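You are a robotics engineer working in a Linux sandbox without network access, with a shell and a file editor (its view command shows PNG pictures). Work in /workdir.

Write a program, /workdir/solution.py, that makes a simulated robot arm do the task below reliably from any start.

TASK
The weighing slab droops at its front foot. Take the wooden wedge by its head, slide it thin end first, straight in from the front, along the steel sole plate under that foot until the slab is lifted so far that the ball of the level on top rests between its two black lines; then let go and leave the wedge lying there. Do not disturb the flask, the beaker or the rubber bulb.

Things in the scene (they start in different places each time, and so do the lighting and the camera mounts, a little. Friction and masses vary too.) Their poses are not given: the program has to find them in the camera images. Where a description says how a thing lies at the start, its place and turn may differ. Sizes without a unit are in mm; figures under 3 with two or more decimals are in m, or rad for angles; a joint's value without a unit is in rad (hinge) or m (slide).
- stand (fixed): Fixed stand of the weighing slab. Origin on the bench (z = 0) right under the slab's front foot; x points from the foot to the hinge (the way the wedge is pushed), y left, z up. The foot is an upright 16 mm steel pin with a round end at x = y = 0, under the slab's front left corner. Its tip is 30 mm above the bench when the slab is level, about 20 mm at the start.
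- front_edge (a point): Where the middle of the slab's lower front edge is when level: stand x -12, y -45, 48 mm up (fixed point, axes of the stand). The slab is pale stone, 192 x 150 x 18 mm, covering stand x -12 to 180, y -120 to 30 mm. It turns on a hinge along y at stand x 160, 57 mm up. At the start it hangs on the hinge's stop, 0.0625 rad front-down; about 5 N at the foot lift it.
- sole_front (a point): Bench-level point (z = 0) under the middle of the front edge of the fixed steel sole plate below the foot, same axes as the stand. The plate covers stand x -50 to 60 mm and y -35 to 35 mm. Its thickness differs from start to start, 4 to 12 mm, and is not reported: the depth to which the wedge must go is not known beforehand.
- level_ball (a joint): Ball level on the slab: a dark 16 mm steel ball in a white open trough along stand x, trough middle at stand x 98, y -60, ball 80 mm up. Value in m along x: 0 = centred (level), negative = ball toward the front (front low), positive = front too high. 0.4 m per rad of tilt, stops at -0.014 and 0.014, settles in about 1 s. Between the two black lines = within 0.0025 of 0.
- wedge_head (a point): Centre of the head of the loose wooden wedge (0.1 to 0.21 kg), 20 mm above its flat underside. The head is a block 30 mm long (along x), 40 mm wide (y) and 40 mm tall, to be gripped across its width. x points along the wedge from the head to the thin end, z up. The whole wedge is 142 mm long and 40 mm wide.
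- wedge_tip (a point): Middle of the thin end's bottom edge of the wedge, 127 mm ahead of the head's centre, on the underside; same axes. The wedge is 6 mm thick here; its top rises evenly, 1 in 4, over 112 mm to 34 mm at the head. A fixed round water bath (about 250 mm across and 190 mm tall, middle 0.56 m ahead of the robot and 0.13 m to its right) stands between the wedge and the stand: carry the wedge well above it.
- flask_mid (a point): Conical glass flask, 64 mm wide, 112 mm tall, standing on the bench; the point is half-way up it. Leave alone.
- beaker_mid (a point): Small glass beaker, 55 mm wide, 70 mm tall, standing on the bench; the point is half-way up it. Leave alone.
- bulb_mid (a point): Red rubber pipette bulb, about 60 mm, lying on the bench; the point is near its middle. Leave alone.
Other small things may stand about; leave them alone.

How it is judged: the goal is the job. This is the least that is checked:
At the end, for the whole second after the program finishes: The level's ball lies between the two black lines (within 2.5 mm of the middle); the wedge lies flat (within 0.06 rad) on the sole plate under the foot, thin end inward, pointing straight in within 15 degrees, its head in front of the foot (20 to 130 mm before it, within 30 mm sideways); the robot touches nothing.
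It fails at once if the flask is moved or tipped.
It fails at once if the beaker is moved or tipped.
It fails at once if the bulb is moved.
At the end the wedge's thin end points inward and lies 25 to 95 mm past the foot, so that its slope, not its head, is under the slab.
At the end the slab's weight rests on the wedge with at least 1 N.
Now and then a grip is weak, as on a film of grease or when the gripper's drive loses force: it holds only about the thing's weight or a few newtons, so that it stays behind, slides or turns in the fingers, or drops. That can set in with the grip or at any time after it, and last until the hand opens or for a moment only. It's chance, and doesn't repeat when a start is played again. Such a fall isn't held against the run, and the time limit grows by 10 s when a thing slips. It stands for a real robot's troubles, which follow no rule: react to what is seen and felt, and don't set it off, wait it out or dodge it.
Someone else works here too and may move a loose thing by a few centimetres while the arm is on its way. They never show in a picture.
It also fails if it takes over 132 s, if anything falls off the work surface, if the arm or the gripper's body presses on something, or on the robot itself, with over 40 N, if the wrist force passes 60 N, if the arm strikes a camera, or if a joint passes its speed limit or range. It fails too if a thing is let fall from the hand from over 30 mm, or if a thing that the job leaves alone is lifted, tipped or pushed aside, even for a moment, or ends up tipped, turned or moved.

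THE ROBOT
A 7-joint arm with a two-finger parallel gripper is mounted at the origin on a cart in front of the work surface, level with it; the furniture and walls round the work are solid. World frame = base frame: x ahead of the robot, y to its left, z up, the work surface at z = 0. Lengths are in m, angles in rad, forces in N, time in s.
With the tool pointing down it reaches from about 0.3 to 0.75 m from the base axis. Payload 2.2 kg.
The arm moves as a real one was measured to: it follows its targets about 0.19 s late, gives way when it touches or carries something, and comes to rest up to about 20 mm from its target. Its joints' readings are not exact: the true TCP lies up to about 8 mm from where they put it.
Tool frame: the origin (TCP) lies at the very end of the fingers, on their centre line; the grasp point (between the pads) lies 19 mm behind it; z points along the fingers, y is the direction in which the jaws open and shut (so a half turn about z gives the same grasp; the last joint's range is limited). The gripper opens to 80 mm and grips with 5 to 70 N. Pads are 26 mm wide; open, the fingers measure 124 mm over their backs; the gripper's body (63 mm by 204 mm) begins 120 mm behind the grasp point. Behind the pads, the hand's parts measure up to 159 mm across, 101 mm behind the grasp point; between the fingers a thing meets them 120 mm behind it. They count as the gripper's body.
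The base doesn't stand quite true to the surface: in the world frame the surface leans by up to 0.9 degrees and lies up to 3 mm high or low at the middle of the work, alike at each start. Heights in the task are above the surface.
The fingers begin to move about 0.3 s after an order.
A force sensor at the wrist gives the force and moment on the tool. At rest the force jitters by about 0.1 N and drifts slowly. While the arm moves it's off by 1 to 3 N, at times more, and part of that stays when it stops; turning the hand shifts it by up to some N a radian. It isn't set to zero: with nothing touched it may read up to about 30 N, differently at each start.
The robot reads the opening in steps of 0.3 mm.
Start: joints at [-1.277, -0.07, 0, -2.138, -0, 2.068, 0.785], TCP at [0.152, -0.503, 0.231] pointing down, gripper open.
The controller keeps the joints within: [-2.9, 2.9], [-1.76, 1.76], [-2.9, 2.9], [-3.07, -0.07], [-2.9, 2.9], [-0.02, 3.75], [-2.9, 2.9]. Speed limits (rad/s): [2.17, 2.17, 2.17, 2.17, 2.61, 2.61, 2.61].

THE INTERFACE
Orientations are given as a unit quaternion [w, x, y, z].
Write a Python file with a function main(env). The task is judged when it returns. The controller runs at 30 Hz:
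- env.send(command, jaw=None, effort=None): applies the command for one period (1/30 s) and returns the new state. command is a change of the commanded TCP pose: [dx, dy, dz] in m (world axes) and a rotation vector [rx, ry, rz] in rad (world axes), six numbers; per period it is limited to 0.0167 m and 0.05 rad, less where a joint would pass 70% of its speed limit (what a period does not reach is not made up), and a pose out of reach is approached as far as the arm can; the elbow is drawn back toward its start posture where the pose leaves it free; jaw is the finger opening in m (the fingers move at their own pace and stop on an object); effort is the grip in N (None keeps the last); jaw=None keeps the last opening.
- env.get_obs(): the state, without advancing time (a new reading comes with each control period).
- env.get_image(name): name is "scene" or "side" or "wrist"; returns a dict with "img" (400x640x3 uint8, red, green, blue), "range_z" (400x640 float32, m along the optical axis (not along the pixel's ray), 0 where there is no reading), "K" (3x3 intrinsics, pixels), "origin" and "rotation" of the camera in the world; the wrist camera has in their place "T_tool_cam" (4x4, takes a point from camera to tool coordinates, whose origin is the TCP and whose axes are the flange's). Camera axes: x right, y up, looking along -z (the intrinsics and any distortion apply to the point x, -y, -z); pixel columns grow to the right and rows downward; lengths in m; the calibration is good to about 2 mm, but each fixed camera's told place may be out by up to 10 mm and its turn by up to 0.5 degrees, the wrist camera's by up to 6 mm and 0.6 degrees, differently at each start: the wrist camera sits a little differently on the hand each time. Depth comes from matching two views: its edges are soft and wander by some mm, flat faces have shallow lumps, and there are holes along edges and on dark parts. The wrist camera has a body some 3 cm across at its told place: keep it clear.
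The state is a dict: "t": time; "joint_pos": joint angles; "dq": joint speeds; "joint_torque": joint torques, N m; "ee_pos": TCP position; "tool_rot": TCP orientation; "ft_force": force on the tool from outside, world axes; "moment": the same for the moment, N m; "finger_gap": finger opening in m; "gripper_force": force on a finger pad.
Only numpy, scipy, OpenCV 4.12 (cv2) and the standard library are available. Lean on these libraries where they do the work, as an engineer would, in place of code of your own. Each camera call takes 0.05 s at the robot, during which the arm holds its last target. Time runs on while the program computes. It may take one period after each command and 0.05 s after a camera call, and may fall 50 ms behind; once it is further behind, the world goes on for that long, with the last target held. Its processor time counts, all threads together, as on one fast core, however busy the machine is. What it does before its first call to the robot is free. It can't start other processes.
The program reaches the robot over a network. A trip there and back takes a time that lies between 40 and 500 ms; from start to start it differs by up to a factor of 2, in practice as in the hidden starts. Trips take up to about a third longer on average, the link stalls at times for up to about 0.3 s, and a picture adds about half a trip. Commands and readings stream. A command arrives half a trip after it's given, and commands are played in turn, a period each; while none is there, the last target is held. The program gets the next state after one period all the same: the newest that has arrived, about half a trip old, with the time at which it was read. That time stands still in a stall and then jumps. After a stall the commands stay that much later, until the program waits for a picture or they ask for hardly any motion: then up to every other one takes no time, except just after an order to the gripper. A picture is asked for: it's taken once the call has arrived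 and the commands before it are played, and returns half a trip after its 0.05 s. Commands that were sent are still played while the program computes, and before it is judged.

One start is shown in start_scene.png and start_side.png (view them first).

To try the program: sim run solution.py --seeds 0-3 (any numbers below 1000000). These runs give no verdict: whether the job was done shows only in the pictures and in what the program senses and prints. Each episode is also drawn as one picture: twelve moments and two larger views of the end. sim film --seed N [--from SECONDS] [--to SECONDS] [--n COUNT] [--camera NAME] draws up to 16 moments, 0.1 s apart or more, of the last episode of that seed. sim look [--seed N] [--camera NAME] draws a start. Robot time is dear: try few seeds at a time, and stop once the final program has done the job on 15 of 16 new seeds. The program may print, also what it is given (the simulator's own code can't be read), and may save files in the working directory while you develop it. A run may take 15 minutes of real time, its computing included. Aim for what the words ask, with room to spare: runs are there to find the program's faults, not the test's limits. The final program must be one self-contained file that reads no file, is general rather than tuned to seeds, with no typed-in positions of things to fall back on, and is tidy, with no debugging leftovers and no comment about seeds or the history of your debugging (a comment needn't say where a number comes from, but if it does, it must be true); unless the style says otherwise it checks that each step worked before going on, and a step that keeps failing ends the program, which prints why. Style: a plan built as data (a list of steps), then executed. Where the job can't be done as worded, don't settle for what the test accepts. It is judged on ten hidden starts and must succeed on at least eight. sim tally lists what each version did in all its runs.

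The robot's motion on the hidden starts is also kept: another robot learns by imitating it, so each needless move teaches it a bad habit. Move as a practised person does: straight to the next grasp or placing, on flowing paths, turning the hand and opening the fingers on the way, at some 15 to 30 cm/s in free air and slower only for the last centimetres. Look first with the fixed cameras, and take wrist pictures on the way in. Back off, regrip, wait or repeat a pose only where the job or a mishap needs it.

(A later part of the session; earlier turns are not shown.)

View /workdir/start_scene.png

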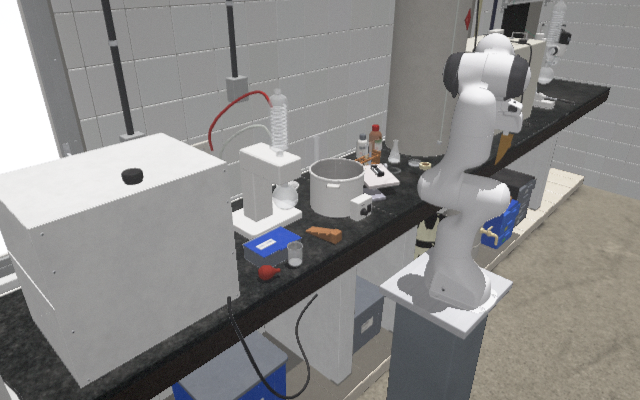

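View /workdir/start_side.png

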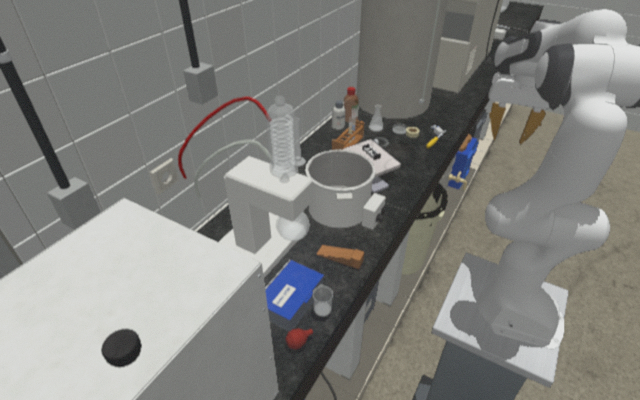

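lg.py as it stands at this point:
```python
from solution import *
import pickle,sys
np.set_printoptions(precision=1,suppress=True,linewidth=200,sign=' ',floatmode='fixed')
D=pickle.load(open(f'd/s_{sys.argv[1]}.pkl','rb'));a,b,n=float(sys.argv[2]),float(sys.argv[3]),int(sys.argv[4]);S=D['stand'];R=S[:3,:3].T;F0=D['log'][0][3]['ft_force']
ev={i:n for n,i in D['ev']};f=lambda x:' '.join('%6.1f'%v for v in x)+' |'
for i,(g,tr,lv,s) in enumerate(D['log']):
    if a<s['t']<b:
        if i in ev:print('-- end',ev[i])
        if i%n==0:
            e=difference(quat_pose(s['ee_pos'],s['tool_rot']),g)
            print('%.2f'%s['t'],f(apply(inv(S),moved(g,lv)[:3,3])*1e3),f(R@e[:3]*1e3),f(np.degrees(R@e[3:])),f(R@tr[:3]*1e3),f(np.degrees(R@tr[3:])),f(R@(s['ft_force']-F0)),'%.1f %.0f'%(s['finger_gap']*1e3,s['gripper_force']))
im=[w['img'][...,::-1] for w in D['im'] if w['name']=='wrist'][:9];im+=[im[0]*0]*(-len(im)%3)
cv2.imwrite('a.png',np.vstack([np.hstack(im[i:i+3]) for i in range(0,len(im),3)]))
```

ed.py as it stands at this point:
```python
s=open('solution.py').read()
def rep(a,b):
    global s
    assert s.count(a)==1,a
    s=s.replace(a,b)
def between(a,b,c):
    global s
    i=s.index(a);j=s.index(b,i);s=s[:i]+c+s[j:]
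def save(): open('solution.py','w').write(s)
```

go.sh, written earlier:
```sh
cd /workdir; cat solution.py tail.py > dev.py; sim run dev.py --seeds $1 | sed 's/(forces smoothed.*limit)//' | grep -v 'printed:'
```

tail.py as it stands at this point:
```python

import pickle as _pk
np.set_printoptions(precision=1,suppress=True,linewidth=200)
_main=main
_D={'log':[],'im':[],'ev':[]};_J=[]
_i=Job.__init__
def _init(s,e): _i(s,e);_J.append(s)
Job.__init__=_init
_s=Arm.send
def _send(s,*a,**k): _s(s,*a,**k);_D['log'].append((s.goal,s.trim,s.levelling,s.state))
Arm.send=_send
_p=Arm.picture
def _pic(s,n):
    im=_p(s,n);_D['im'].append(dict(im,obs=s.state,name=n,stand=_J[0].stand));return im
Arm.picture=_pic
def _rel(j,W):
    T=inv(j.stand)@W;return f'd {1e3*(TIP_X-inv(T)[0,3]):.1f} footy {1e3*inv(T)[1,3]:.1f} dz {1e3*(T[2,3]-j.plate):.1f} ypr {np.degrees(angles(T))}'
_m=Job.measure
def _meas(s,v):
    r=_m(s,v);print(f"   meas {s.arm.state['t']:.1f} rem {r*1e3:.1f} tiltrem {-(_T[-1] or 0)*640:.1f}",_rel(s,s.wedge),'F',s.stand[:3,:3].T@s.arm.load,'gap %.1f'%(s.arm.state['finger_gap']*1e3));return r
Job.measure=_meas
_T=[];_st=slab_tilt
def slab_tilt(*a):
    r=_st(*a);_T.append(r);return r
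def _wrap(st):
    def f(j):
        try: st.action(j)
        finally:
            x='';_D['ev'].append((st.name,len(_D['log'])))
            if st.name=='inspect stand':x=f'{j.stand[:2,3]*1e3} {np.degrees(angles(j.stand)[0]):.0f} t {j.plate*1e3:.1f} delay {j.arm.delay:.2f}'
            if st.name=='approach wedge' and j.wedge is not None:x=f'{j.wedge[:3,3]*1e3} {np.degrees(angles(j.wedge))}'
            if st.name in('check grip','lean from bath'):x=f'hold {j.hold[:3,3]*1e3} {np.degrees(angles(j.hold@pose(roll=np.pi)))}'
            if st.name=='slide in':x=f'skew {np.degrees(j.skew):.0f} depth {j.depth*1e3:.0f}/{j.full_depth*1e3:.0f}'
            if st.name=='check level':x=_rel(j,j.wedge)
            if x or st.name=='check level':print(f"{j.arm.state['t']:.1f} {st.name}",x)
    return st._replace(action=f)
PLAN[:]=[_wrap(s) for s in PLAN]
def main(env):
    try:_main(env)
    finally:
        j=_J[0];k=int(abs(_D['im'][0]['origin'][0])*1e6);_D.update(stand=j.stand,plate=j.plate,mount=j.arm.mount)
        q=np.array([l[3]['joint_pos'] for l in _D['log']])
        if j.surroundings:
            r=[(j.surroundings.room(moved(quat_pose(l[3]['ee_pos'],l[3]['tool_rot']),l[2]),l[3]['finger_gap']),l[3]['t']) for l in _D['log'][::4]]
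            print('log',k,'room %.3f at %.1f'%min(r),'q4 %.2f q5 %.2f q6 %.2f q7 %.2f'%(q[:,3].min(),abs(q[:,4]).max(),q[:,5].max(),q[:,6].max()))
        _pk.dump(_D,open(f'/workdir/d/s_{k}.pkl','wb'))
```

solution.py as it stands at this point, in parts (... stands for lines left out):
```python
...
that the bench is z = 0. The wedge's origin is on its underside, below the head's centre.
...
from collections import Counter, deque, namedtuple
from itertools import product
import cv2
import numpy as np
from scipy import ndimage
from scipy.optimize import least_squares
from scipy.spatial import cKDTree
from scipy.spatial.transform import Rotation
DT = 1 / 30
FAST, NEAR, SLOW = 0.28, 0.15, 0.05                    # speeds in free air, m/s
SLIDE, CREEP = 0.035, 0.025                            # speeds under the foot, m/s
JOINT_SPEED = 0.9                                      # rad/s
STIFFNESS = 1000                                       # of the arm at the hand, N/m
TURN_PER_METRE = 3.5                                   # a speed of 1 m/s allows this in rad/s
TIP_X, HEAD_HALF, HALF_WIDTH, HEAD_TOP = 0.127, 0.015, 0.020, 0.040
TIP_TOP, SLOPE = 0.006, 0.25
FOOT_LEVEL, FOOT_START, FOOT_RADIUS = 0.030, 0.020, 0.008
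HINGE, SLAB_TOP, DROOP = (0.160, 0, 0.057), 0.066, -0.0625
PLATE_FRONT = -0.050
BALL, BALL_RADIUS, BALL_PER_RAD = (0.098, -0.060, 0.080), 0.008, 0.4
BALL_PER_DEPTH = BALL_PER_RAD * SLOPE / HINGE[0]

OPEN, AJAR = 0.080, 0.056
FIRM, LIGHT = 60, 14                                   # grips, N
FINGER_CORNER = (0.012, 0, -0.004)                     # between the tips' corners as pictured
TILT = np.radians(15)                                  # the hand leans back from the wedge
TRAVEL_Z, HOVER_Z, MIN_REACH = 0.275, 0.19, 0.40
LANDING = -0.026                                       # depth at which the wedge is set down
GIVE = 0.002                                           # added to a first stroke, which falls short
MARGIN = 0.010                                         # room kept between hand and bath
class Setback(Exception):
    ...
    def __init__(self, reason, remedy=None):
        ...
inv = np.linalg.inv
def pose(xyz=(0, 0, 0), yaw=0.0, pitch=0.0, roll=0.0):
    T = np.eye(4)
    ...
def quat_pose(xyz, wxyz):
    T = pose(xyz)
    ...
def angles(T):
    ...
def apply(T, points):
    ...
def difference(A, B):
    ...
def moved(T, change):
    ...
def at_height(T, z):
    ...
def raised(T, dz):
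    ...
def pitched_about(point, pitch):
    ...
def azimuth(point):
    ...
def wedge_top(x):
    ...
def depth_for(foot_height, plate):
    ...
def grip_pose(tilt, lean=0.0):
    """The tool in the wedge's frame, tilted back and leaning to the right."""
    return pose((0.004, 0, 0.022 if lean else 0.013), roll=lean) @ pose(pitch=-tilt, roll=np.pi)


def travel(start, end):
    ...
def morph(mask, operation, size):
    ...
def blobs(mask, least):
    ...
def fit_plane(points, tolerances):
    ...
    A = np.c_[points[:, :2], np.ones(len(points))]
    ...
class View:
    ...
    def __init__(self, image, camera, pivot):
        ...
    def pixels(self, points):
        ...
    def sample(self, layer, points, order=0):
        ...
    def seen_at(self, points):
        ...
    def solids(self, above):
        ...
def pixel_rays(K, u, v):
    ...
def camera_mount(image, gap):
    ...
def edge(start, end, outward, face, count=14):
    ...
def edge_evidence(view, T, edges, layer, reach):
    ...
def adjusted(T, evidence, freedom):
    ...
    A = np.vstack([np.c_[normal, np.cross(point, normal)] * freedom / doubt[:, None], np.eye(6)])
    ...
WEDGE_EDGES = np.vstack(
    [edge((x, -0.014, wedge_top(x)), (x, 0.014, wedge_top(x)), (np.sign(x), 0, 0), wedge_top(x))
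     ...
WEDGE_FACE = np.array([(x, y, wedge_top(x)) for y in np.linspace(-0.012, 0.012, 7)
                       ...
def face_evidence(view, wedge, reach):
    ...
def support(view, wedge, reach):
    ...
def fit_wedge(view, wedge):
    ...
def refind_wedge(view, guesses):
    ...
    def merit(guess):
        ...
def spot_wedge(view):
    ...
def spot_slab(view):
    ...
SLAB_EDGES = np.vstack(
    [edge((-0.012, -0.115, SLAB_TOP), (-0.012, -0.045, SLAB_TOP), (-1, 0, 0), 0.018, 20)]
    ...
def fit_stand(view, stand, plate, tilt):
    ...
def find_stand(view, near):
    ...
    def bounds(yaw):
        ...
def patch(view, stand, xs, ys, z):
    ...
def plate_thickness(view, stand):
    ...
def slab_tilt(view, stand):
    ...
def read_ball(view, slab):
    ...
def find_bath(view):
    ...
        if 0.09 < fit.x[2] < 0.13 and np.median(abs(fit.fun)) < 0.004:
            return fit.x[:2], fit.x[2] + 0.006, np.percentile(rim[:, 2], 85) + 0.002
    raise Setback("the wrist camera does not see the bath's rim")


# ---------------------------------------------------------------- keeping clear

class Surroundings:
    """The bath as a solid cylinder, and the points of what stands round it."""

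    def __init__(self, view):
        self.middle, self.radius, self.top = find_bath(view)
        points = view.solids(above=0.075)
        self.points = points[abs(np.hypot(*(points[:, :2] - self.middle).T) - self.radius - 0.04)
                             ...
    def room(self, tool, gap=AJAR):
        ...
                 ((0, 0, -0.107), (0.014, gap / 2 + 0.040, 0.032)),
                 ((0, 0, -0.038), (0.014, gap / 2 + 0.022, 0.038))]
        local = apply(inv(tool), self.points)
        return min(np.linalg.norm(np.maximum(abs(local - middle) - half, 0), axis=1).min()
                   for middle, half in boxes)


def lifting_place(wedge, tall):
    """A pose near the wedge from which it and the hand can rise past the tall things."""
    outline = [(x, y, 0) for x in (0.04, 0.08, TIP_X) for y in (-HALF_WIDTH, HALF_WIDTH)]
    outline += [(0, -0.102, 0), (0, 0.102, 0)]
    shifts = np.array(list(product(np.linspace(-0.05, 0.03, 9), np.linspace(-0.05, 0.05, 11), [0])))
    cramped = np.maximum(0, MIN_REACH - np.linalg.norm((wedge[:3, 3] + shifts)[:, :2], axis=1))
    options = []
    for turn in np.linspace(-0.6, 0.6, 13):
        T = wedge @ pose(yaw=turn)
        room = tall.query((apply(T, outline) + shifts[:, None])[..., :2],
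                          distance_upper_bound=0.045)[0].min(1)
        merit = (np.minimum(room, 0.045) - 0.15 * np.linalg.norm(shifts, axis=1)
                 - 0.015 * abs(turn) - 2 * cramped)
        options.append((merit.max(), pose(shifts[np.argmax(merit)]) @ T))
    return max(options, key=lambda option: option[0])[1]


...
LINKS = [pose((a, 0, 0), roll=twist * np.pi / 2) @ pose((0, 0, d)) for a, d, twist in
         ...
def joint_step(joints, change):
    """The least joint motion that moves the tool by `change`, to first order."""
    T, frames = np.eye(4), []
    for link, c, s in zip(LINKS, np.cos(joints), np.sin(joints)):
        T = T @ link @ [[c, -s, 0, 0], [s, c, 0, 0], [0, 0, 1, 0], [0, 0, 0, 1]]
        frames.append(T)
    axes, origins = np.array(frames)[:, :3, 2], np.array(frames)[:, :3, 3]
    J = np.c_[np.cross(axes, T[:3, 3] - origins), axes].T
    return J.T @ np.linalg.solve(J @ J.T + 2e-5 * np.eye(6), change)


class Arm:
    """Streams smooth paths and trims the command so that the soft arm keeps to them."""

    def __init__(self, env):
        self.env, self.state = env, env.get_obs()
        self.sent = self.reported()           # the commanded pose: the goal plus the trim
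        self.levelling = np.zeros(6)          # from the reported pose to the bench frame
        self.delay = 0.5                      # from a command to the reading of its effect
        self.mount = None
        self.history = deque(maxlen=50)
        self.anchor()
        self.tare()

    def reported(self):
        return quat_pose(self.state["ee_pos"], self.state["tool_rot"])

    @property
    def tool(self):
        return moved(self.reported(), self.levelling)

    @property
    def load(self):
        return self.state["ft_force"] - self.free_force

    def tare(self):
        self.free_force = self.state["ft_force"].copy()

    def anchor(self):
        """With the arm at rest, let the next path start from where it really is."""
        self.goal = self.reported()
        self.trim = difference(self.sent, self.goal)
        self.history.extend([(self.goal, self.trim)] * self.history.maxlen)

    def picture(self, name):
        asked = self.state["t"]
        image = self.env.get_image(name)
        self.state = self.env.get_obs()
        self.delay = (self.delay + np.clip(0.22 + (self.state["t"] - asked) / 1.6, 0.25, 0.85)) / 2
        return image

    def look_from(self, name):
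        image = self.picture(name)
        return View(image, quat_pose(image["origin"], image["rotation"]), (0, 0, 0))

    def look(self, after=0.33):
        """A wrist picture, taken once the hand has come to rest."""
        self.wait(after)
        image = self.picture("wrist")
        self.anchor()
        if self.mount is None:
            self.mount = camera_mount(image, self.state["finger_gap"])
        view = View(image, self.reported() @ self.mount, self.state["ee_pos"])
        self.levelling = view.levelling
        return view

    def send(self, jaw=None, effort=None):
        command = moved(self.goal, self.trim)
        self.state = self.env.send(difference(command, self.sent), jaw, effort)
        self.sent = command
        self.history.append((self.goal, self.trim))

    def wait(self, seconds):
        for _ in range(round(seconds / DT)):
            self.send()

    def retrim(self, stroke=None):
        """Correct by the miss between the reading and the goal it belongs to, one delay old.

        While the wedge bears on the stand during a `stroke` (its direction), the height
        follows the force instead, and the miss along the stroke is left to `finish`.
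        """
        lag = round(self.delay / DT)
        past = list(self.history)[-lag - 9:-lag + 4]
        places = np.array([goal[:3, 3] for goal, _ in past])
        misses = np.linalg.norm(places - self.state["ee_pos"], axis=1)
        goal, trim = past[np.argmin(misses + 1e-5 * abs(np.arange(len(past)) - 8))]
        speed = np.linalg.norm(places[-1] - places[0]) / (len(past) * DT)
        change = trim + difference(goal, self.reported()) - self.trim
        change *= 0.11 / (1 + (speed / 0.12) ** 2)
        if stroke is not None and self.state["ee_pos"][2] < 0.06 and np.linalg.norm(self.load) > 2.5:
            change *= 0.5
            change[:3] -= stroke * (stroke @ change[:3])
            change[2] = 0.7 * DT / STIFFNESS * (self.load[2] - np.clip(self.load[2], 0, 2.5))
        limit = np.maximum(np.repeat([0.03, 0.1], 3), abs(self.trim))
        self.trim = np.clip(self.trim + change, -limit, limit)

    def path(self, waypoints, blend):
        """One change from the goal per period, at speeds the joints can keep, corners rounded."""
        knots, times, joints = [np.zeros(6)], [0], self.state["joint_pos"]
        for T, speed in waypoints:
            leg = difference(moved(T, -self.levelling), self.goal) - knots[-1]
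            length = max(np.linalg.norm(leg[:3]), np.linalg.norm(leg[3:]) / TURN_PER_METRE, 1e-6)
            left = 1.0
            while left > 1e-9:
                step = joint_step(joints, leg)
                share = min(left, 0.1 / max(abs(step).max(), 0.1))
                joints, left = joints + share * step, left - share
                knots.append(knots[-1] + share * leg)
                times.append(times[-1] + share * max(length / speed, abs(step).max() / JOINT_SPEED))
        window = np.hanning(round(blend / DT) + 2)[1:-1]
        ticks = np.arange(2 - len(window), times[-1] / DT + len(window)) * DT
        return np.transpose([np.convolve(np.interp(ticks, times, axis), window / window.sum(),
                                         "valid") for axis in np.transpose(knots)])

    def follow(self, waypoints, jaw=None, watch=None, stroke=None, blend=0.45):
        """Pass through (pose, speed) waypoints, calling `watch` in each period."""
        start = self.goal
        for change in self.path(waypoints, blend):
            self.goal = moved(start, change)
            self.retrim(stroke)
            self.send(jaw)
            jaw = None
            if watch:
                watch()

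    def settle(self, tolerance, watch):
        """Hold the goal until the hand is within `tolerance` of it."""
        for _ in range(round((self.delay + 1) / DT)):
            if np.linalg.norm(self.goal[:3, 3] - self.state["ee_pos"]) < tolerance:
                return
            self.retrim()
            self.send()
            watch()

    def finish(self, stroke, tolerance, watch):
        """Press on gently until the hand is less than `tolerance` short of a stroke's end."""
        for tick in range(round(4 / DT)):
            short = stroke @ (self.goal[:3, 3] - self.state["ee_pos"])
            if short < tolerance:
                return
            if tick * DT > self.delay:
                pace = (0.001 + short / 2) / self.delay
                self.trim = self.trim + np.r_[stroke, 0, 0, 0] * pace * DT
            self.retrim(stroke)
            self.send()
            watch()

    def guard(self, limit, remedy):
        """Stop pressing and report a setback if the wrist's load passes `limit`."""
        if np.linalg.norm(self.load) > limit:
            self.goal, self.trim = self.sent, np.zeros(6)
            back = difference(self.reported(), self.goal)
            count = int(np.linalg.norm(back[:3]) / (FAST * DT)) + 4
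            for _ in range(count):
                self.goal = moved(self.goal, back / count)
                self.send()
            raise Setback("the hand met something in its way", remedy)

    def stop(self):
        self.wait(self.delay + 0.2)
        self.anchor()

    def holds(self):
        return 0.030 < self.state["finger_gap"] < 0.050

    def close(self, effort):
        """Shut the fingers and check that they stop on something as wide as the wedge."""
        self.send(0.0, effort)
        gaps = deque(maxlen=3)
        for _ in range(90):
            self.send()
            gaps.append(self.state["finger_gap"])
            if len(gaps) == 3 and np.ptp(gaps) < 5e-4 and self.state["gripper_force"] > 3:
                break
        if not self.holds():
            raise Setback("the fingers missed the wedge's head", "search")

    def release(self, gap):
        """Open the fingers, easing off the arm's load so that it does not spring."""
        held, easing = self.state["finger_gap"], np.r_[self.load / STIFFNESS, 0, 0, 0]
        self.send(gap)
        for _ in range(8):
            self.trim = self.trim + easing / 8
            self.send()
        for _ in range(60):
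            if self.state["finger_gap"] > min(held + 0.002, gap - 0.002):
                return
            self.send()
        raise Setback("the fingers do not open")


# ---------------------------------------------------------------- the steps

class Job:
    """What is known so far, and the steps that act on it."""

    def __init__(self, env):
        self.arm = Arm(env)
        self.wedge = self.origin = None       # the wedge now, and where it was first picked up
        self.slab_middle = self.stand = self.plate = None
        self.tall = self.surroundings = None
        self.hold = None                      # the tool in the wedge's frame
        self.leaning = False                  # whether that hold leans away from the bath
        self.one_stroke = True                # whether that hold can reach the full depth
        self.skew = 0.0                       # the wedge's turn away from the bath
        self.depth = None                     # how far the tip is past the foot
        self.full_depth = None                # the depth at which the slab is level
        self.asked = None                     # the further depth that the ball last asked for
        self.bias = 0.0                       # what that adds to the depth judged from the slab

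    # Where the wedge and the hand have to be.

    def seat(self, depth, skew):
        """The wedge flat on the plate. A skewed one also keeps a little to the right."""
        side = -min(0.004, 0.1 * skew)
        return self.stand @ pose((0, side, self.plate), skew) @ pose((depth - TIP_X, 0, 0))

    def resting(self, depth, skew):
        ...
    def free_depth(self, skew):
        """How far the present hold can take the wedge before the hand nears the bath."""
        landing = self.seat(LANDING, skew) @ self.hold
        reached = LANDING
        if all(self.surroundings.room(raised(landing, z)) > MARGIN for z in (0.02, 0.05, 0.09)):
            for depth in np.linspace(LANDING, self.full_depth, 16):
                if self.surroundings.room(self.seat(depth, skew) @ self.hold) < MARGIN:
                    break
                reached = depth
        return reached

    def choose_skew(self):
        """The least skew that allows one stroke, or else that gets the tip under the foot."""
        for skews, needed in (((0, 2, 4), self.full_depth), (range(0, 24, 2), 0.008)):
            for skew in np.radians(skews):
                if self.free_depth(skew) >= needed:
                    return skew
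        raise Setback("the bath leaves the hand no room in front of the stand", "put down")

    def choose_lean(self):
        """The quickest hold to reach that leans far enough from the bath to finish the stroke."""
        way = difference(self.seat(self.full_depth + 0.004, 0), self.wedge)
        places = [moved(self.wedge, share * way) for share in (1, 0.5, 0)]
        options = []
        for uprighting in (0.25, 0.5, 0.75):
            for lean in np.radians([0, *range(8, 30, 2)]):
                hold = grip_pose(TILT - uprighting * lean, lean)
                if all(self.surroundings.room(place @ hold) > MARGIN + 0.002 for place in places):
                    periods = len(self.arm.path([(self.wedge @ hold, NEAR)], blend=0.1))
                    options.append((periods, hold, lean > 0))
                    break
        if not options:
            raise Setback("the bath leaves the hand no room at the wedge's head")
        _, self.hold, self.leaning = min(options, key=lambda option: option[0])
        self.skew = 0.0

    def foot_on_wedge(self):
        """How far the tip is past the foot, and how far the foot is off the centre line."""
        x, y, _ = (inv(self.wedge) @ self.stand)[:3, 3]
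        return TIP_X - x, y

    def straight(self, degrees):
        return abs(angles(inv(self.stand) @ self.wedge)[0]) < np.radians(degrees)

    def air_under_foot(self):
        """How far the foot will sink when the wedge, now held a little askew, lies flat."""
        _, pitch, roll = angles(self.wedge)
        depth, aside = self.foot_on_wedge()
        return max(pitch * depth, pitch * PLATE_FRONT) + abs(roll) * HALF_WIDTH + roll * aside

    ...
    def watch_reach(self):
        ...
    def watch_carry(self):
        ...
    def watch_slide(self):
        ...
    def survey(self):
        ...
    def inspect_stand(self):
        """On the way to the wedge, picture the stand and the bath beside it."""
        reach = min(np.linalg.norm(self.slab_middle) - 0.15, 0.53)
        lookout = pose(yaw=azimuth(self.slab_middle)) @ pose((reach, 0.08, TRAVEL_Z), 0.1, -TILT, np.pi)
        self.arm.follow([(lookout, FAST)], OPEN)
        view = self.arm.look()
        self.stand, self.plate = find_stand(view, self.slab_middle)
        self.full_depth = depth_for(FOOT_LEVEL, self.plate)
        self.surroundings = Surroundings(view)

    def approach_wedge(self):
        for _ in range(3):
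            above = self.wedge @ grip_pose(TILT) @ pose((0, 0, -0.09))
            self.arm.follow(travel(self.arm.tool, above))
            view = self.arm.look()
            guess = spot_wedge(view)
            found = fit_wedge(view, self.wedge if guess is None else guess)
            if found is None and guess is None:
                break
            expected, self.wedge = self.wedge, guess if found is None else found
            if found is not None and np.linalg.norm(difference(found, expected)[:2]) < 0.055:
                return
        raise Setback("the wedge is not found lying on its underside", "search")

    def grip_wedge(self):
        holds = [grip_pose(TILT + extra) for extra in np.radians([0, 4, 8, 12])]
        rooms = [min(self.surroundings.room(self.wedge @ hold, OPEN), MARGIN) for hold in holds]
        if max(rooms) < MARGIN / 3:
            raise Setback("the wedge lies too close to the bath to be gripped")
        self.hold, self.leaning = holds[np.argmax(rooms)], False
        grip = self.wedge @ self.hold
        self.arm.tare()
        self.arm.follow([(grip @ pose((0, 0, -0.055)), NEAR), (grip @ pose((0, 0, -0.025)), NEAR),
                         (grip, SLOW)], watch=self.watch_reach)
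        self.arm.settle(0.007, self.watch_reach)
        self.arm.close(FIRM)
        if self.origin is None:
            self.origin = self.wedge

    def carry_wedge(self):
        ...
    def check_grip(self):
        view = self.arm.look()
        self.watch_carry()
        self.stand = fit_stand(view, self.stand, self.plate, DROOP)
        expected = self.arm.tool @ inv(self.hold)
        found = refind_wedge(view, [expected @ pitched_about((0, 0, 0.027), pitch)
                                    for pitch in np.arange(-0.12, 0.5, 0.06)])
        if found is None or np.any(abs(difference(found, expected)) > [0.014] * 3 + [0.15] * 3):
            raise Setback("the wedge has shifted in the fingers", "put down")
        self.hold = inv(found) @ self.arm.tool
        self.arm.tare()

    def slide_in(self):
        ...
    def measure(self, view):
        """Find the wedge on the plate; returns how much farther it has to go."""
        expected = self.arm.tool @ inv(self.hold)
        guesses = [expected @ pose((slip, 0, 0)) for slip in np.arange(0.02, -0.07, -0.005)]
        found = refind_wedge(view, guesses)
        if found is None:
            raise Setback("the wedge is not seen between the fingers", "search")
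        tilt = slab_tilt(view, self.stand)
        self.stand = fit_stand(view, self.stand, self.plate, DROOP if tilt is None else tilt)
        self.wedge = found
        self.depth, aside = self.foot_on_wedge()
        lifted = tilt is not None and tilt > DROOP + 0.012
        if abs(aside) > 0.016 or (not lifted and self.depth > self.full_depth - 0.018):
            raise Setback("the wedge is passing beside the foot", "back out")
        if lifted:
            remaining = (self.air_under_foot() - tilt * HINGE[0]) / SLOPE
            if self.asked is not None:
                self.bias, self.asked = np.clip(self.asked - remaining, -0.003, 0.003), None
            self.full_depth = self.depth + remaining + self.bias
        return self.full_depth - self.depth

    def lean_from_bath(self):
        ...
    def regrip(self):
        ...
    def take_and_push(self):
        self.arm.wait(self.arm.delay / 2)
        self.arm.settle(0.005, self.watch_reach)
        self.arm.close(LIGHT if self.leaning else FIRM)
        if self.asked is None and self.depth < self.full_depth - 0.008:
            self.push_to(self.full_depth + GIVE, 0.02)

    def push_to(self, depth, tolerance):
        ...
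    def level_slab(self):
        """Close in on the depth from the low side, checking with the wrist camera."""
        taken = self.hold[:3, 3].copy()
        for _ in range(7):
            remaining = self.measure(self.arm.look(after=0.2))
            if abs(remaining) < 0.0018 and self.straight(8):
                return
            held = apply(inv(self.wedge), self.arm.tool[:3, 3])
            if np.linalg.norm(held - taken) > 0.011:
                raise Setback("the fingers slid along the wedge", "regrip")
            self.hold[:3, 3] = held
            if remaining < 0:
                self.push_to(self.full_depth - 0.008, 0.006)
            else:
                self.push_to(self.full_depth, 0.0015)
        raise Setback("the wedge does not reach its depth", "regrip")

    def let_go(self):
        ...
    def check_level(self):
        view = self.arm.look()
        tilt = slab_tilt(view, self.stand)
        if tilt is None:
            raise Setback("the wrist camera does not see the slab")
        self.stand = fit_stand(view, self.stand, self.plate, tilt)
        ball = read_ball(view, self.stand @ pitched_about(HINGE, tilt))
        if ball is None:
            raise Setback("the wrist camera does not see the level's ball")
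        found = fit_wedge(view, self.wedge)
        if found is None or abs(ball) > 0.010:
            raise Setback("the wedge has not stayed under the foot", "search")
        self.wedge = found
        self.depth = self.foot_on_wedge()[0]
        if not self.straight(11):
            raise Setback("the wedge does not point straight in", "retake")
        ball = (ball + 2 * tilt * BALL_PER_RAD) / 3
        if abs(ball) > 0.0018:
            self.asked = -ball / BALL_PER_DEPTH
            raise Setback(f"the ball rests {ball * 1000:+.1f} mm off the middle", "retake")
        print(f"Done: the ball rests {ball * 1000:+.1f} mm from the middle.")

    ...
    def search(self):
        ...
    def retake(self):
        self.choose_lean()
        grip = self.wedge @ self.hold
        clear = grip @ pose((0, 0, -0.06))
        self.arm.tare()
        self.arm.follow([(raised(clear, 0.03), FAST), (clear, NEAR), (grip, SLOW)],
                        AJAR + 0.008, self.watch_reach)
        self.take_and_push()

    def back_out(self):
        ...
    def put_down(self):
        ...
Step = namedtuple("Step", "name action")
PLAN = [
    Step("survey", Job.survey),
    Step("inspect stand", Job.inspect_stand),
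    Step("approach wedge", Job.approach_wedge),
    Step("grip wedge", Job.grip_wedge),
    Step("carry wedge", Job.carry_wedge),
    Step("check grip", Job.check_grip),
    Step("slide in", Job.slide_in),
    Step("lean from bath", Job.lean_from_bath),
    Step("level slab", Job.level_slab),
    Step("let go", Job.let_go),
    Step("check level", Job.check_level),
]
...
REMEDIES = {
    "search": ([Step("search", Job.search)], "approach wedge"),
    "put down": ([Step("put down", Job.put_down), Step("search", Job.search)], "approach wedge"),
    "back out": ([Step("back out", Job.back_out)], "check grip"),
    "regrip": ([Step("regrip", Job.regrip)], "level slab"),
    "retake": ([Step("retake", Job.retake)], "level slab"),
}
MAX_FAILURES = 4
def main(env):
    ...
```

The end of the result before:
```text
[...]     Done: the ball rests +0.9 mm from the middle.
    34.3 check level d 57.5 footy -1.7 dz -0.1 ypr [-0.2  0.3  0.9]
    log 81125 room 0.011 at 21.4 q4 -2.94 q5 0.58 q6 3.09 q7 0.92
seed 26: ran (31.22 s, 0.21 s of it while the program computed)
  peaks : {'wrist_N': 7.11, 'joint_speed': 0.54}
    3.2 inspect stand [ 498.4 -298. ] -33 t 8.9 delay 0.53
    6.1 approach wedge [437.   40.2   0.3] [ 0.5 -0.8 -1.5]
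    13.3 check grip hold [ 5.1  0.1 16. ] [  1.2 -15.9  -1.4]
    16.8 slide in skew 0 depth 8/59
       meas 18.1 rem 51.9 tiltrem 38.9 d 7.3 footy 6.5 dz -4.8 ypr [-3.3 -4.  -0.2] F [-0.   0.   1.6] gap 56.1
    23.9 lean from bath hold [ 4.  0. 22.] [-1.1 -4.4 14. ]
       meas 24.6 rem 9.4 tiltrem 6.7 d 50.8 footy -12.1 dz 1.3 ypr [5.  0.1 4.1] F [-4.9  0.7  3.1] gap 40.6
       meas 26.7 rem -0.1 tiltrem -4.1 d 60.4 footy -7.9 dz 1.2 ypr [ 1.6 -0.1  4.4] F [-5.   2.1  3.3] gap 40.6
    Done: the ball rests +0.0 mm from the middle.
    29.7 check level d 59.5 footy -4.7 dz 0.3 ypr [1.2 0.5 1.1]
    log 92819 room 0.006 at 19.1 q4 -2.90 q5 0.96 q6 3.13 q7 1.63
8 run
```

```bash
cd /workdir; cat > v.py <<'E'
from solution import *
import pickle
np.set_printoptions(precision=0,suppress=True,linewidth=190)
D=pickle.load(open('d/s_96707.pkl','rb'));W=[w for w in D['im'] if w['name']=='wrist']
mk=lambda w:View(w,quat_pose(w['obs']['ee_pos'],w['obs']['tool_rot'])@D['mount'],w['obs']['ee_pos'])
j=Job.__new__(Job);j.stand=D['stand'];j.plate=D['plate'];s=Surroundings(mk(W[0]));print(apply(inv(j.stand),[*s.middle,0])*1e3,s.radius,s.top)
w=j.resting(.02,np.radians(16))
for sk in(0,.001,4,8):
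  end=j.seat(.073,np.radians(sk))@pose((0,-.004*(sk==.001),0));way=difference(end,w)
  for lean in(20,24,28,32):
    h=grip_pose(TILT-.25*np.radians(lean),np.radians(lean))
    print(sk,lean,[np.array([s.room(moved(w,a*way)@h,g)*1e3 for a in(0,.5,1)]) for g in(.056,.044)])
E
python3 v.py; python3 lg.py 96707 0 0 1
```

View /workdir/a.png

```text
[-86. 154.   0.] 0.11392452312785946 0.18379176137964426
0 20 [array([32., 14.,  0.]), array([32., 14.,  0.])]
0 24 [array([37., 22.,  7.]), array([42., 25.,  7.])]
0 28 [array([37., 23., 10.]), array([43., 29., 16.])]
0 32 [array([38., 23., 10.]), array([43., 29., 16.])]
0.001 20 [array([32., 16.,  1.]), array([32., 16.,  1.])]
0.001 24 [array([37., 24.,  9.]), array([42., 27.,  9.])]
0.001 28 [array([37., 24., 13.]), array([43., 30., 19.])]
0.001 32 [array([38., 25., 14.]), array([43., 31., 20.])]
4 20 [array([32., 18.,  4.]), array([32., 18.,  4.])]
4 24 [array([37., 25., 15.]), array([42., 29., 15.])]
4 28 [array([37., 26., 17.]), array([43., 32., 23.])]
4 32 [array([38., 26., 17.]), array([43., 32., 23.])]
8 20 [array([32., 19.,  9.]), array([32., 19.,  9.])]
8 24 [array([37., 27., 20.]), array([42., 30., 20.])]
8 28 [array([37., 27., 21.]), array([43., 33., 27.])]
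8 32 [array([38., 28., 21.]), array([43., 33., 27.])]
```

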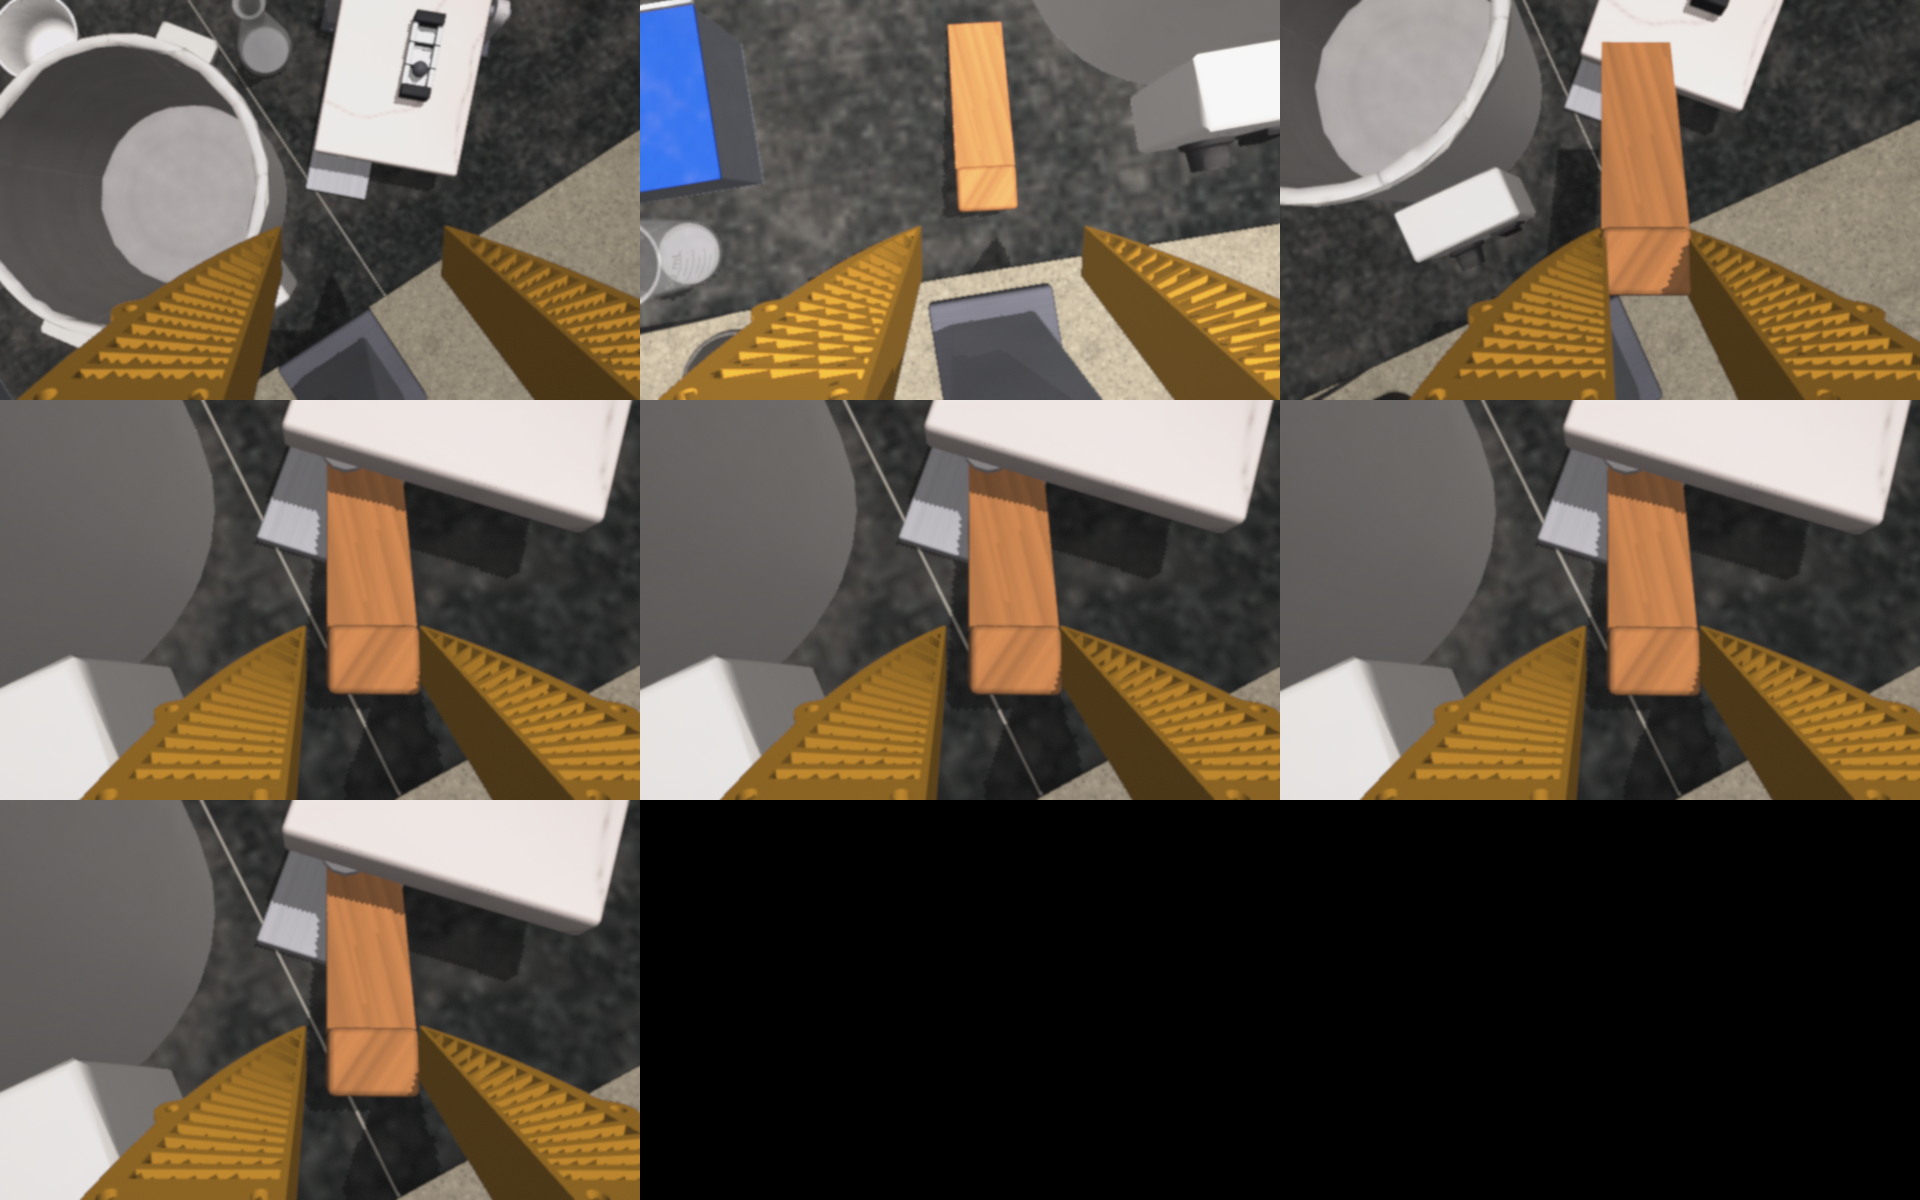

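```bash
cd /workdir; python3 - <<'E'
from ed import *
between("class Surroundings","def lifting_place",'''class Bath:
    """Points on the bath's round wall and on what sticks out from it."""

    def __init__(self, view):
        self.middle, self.radius, self.top = find_bath(view)
        turn, z = np.reshape(np.meshgrid(np.linspace(0, 2 * np.pi, 120),
                                         np.arange(self.top, 0.04, -0.012)), (2, -1))
        radius = np.where(z > self.top - 0.015, self.radius, self.radius - 0.007)
        self.points = np.c_[self.middle + radius[:, None] * np.c_[np.cos(turn), np.sin(turn)], z]
        self.add_fittings(view)

    def add_fittings(self, view):
        points = view.solids(above=0.075)
        beyond = np.hypot(*(points[:, :2] - self.middle).T) - self.radius
        fitting = (beyond > 0.008) & (beyond < 0.07) & (points[:, 2] < self.top - 0.015)
        self.points = np.vstack([self.points, points[fitting]])


def room(points, tool, gap=AJAR):
    """The least distance from points to the hand: boxes for its body, camera and fingers."""
    boxes = [((0, 0, -0.185), (0.0315, 0.102, 0.046)),
             ((0.060, -0.023, -0.186), (0.026, 0.018, 0.018)),
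             ((0, 0, -0.107), (0.014, gap / 2 + 0.040, 0.032)),
             ((0, 0, -0.056), (0.014, gap / 2 + 0.026, 0.019)),
             ((0, 0, -0.019), (0.014, gap / 2 + 0.016, 0.019))]
    local = apply(inv(tool), points)
    local = local[(abs(local[:, 0] - 0.025) < 0.085) & (abs(local[:, 1]) < 0.125)]
    return min(np.linalg.norm(np.maximum(abs(local - middle) - half, 0), axis=1).min(initial=0.02)
               for middle, half in boxes)


''')
between("    def choose_lean","    def foot_on_wedge",'''    def choose_lean(self):
        """The quickest hold to reach that leans far enough from the bath to finish the stroke."""
        for skew, most, margin in ((0, 22, 0.012), (3, 24, 0.012), (6, 28, 0.010), (6, 30, 0.003)):
            way = difference(self.seat(self.full_depth + 0.004, np.radians(skew)), self.wedge)
            places = [moved(self.wedge, share * way) for share in (1, 0.5, 0)]
            options = []
            for uprighting in (0.25, 0.5, 0.7):
                for lean in np.radians([0, *range(8, most + 1, 2)]):
                    hold = grip_pose(TILT - uprighting * lean, lean)
                    if all(room(self.bath.points, place @ hold) > margin for place in places):
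                        periods = len(self.arm.path([(self.wedge @ hold, NEAR)], blend=0.1))
                        options.append((periods, hold, lean > 0))
                        break
            if options:
                _, self.hold, self.leaning = min(options, key=lambda option: option[0])
                self.skew = np.radians(skew)
                return
        raise Setback("the bath leaves the hand no room at the wedge's head")

''')
between("        holds = [grip_pose(TILT + extra)","        grip = self.wedge @ self.hold\n        self.arm.tare()",'''        """Grip the head, tilting further back or opening less where the room is tight."""
        options = [(grip_pose(TILT + extra), gap)
                   for extra in np.radians([0, 3, 6, 9, 12]) for gap in (OPEN, 0.068, AJAR)]
        around = np.vstack([self.bath.points, self.near_wedge])
        rooms = [min(room(around, self.wedge @ hold, gap), MARGIN) for hold, gap in options]
        if max(rooms) < 0.002:
            raise Setback("the wedge lies too close to something else to be gripped")
        (self.hold, gap), self.leaning = options[np.argmax(rooms)], False
''')
rep("(grip, SLOW)], watch=self.watch_reach)","(grip, SLOW)], gap, self.watch_reach)")
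rep("""expected)[:2]) < 0.055:
                return""","""expected)[:2]) < 0.055:
                self.near_wedge = view.solids(above=found[2, 3] + HEAD_TOP + 0.007)
                return""")
rep("self.surroundings = Surroundings(view)","self.bath = Bath(view)")
rep("        self.tall = self.surroundings = None\n","        self.bath = self.tall = self.near_wedge = None        # things to keep clear of\n")
import ed
ed.s=ed.s.replace("self.surroundings.room(","room(self.bath.points, ")
rep("""        self.hold = inv(found) @ self.arm.tool
        self.arm.tare()""","""        self.hold = inv(found) @ self.arm.tool
        self.bath.add_fittings(view)
        self.arm.tare()""")
rep("""A skewed one also keeps a little to the right.\"\"\"
        side = -min(0.004, 0.1 * skew)""","""Near the bath it keeps a little to the right.\"\"\"
        side = -0.003 if skew or self.leaning else 0""")
rep("""    return pose((0.004, 0, 0.022 if lean else 0.013), roll=lean) @""","""    height = HEAD_TOP - 0.010 - HALF_WIDTH * np.tan(lean) if lean else 0.013
    return pose((0.004, 0, height), roll=lean) @""")
rep("FIRM, LIGHT = 60, 14","FIRM, LIGHT = 60, 13")
rep("range(0, 24, 2)","range(0, 28, 2)")
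between("        self.full_depth = None ","\n    # Where the wedge",'''        self.estimates = []                   # (depth at which the slab is level, its doubt)
''')
rep("    def seat(self",'''    @property
    def full_depth(self):
        depths, doubts = np.transpose(self.estimates)
        return np.average(depths, weights=doubts ** -2)

    def seat(self''')
rep("        self.full_depth = depth_for(FOOT_LEVEL, self.plate)\n","        self.estimates = [(depth_for(FOOT_LEVEL, self.plate), 0.002)]\n")
between("            remaining = (self.air_under","        return self.full_depth - self.depth",'''            air = self.air_under_foot()
            remaining = (air - tilt * HINGE[0]) / SLOPE
            self.estimates.append((self.depth + remaining, 0.0008 + 0.3 * air / SLOPE))
''')
rep("""        depth, aside = self.foot_on_wedge()
        return max""","""        pitch = min(pitch, max(0, self.wedge[2, 3] - self.plate + 0.0003) / TIP_X)
        depth, aside = self.foot_on_wedge()
        return max""")
rep("self.asked is None and self.depth < self.full_depth - 0.008","self.depth < self.full_depth - 0.012")
rep("            self.asked = -ball / BALL_PER_DEPTH\n","            self.estimates = [(self.depth - ball / BALL_PER_DEPTH, 0.0006)]\n")
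rep("self.straight(8)","self.straight(9)")
rep("self.straight(11)","self.straight(12)")
save()
t=open('tail.py').read()
t=t.replace("if j.surroundings:","if j.bath:").replace("j.surroundings.room(","room(j.bath.points,")
t=t.replace("if st.name in('check grip','lean from bath'):","if st.name=='check grip' or st.name=='lean from bath' and j.leaning:")
open('tail.py','w').write(t)
E
sh go.sh 20,21,27-32 | grep -v drawn
```

```text
seed 20: ran (30.57 s, 0.33 s of it while the program computed)
  peaks : {'wrist_N': 5.81, 'joint_speed': 0.41}; upsets: ['wedge was moved 26 mm at 5.0 s']
    3.1 inspect stand [ 547.8 -323.4] -31 t 4.8 delay 0.52
    6.2 approach wedge [406.7 103.1  -0.1] [-8.2 -0.1 -0.2]
    13.4 check grip hold [ 5.1  0.7 17.4] [ -0.9 -15.    0.2]
    16.9 slide in skew 10 depth 15/76
       meas 18.1 rem 65.1 tiltrem 39.2 d 10.9 footy 6.0 dz -3.6 ypr [ 9.5 -3.2 -1.2] F [ 0.2 -0.1  1.6] gap 56.1
    23.3 lean from bath hold [ 4.   0.  24.3] [-1.9 -6.7 16.1]
       meas 24.1 rem 13.2 tiltrem 10.1 d 63.7 footy -6.4 dz 0.9 ypr [1.7 0.2 3.4] F [-4.1  0.9  3.1] gap 40.6
       meas 26.1 rem 1.1 tiltrem -3.2 d 76.4 footy -1.9 dz 0.9 ypr [-0.   0.4  3.2] F [-3.8  1.7  3.1] gap 40.6
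    Done: the ball rests -0.1 mm from the middle.
    29.0 check level d 76.4 footy 0.2 dz -0.1 ypr [ 0.6  0.2 -0.1]
    log 99351 room 0.017 at 25.1 q4 -2.89 q5 0.84 q6 3.09 q7 1.91
seed 21: ran (33.1 s, 0.28 s of it while the program computed)
  peaks : {'wrist_N': 6.47, 'joint_speed': 0.57}
    3.3 inspect stand [ 540.  -301.1] -43 t 6.5 delay 0.54
    6.4 approach wedge [435.   32.   -0.4] [-4.2 -0.4 -0.8]
    14.0 check grip hold [ 4.8  0.6 14.3] [  0.7 -15.5  -0.6]
    17.5 slide in skew 22 depth 12/69
       meas 18.9 rem 57.4 tiltrem 39.0 d 11.7 footy 9.3 dz -4.6 ypr [20.1 -4.8 -1.7] F [ 0.2 -0.2  0.9] gap 56.1
    24.9 lean from bath hold [ 4.   0.  21.9] [ 0.1  0.4 22. ]
       meas 25.8 rem 14.7 tiltrem 13.5 d 54.1 footy -3.8 dz 0.6 ypr [6.6 0.  0.9] F [-4.3 -0.7  1.9] gap 43.2
       meas 28.1 rem 0.5 tiltrem -1.0 d 68.0 footy -0.5 dz 0.5 ypr [ 4.4  0.1 -0.3] F [-4.1  0.4  2.5] gap 43.2
    Done: the ball rests -0.1 mm from the middle.
    31.5 check level d 68.2 footy 1.3 dz 0.3 ypr [ 3.   0.5 -0. ]
    log 96707 room 0.013 at 19.9 q4 -2.91 q5 0.88 q6 3.19 q7 1.68
seed 27: ran (39.31 s, 0.38 s of it while the program computed)
  peaks : {'wrist_N': 5.33, 'joint_speed': 0.46}; upsets: ['wedge was moved 32 mm at 5.8 s']
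    3.7 inspect stand [ 515.7 -301.2] -26 t 11.9 delay 0.63
    7.2 approach wedge [396.6 114.3  -0.2] [-13.9  -0.2  -1. ]
    15.3 check grip hold [ 4.   0.6 16.6] [  0.8 -15.2  -0.2]
    21.5 slide in skew 0 depth 18/48
       meas 23.2 rem 30.1 tiltrem 29.7 d 17.8 footy 3.8 dz -0.1 ypr [-2.8 -0.1 -0.2] F [0.1 0.1 1.8] gap 56.1
    29.2 lean from bath hold [ 4.   0.  27.2] [ -1.8 -12.9   8.2]
       meas 30.2 rem 14.7 tiltrem 12.9 d 33.3 footy -3.5 dz 0.6 ypr [1.6 0.2 1.6] F [-3.5  0.1  0.7] gap 39.1
       meas 34.3 rem -1.6 tiltrem -2.8 d 49.3 footy 1.4 dz 0.5 ypr [0.4 0.2 0. ] F [-4.   0.9  1.1] gap 39.1
    Done: the ball rests +0.7 mm from the middle.
    37.5 check level d 48.9 footy 2.6 dz 0.3 ypr [ 0.2  0.4 -0.8]
    log 101598 room 0.008 at 24.1 q4 -2.88 q5 0.90 q6 3.07 q7 2.14
seed 28: ran (25.88 s, 0.25 s of it while the program computed)
  peaks : {'wrist_N': 6.5, 'joint_speed': 0.47}
    3.3 inspect stand [ 476.5 -328.3] -22 t 6.7 delay 0.56
    6.4 approach wedge [445.3  60.8  -0.4] [10.3 -0.4 -0.4]
    13.7 check grip hold [ 5.9  0.1 16.2] [ -0.1 -15.7  -0.2]
    18.7 slide in skew 0 depth 70/68
       meas 19.5 rem 9.2 tiltrem 8.2 d 60.5 footy 3.4 dz 0.2 ypr [-1.5 -0.1 -1.2] F [-5.  -0.1  3.2] gap 37.8
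       meas 21.4 rem 0.1 tiltrem -1.4 d 69.7 footy 0.0 dz 0.1 ypr [-0.5 -0.2  0.4] F [-5.3 -0.3  3.3] gap 37.8
    Done: the ball rests +1.0 mm from the middle.
    24.3 check level d 70.7 footy 0.1 dz 0.0 ypr [-0.2  0.  -0.5]
    log 81183 room 0.020 at 0.4 q4 -2.88 q5 0.53 q6 3.12 q7 1.16
seed 29: ran (26.66 s, 0.22 s of it while the program computed)
  peaks : {'wrist_N': 5.33, 'joint_speed': 0.4}
    3.2 inspect stand [ 453.8 -379. ] -36 t 7.0 delay 0.58
    6.6 approach wedge [423.9  69.1  -0.1] [26.9  0.1 -0.1]
    13.9 check grip hold [ 3.1  0.1 18.3] [ -0. -15.   0.]
    18.8 slide in skew 0 depth 69/67
       meas 19.8 rem 11.1 tiltrem 11.3 d 59.4 footy -3.9 dz -0.4 ypr [-1.8 -0.1 -0.1] F [-4.2 -0.2  2.3] gap 37.5
       meas 22.1 rem 0.4 tiltrem -0.7 d 69.7 footy -3.3 dz -0.2 ypr [0.9 0.1 0.3] F [-3.8  1.3  1.7] gap 37.5
    Done: the ball rests +1.4 mm from the middle.
    25.0 check level d 71.6 footy -3.4 dz -0.2 ypr [ 0.3 -0.7  1.1]
    log 109184 room 0.020 at 0.5 q4 -2.91 q5 0.51 q6 3.07 q7 0.92
seed 30: ran (28.19 s, 0.18 s of it while the program computed)
  peaks : {'wrist_N': 5.04, 'joint_speed': 0.5}
    3.4 inspect stand [ 527.3 -392. ] -39 t 6.3 delay 0.62
    6.8 approach wedge [418.   52.7  -0.2] [-15.   -0.2  -0.1]
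    14.9 check grip hold [ 5.1  0.4 15.4] [  1.3 -15.4   1.2]
    20.0 slide in skew 0 depth 72/70
       meas 21.1 rem 10.1 tiltrem 9.3 d 61.5 footy -0.3 dz 0.0 ypr [-1.3  0.1 -0.7] F [-3.8 -0.1  1.2] gap 37.8
       meas 23.5 rem 0.3 tiltrem -1.1 d 70.8 footy -1.2 dz 0.0 ypr [ 1.5  0.3 -0.1] F [-4.  -0.2  1.5] gap 37.8
    Done: the ball rests +1.3 mm from the middle.
    26.6 check level d 72.9 footy -0.9 dz 0.1 ypr [ 1.2  0.  -0.7]
    log 83248 room 0.020 at 0.5 q4 -2.92 q5 0.95 q6 3.02 q7 2.00
seed 31: ran (34.68 s, 0.2 s of it while the program computed)
  peaks : {'wrist_N': 4.93, 'joint_speed': 0.4}; upsets: ['wedge was moved 18 mm at 5.5 s']
    3.4 inspect stand [ 581.1 -333.9] -33 t 4.5 delay 0.57
    6.5 approach wedge [422.7  82.9  -0. ] [12.   0.  -0.1]
    14.8 check grip hold [ 4.9  0.3 16.8] [ -0.2 -15.3  -0.7]
    18.2 slide in skew 18 depth 8/77
       meas 19.8 rem 70.9 tiltrem 40.0 d 6.2 footy 6.8 dz -3.7 ypr [17.  -3.  -1.3] F [ 0.3 -0.4  2.3] gap 56.1
    26.0 lean from bath hold [ 4.   0.  22.7] [-1.7 -4.7 20.1]
       meas 26.9 rem 18.8 tiltrem 18.5 d 59.8 footy -0.5 dz 0.1 ypr [ 0.5 -0.2 -0.1] F [-3.9 -0.2  2.7] gap 42.5
       meas 29.7 rem 0.5 tiltrem 0.3 d 78.0 footy 1.7 dz -0.1 ypr [-2.1  0.   0. ] F [-3.4  1.3  2.5] gap 42.5
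    Done: the ball rests -0.2 mm from the middle.
    33.1 check level d 78.3 footy 2.2 dz -0.1 ypr [-2.4 -0.1  0.3]
    log 70663 room 0.016 at 20.3 q4 -2.94 q5 0.48 q6 3.11 q7 1.48
seed 32: ran (32.69 s, 0.17 s of it while the program computed)
  peaks : {'wrist_N': 1.82, 'joint_speed': 0.31}
    3.1 inspect stand [ 473.9 -396.3] -37 t 6.7 delay 0.57
    9.5 approach wedge [443.9  55.2   0. ] [-17.   0.   0.]
    'approach wedge': the wedge is not found lying on its underside.
    16.6 approach wedge [443.6  55.7   0. ] [-17.3   0.    0. ]
    'approach wedge': the wedge is not found lying on its underside.
    24.2 approach wedge [443.6  54.9   0. ] [-17.1   0.    0. ]
    'approach wedge': the wedge is not found lying on its underside.
    31.1 approach wedge [443.8  55.    0. ] [-17.2   0.    0. ]
    Giving up: 'approach wedge' keeps failing: the wedge is not found lying on its underside.
    log 116876 room 0.020 at 0.5 q4 -2.83 q5 0.31 q6 2.78 q7 1.55
8 run
```

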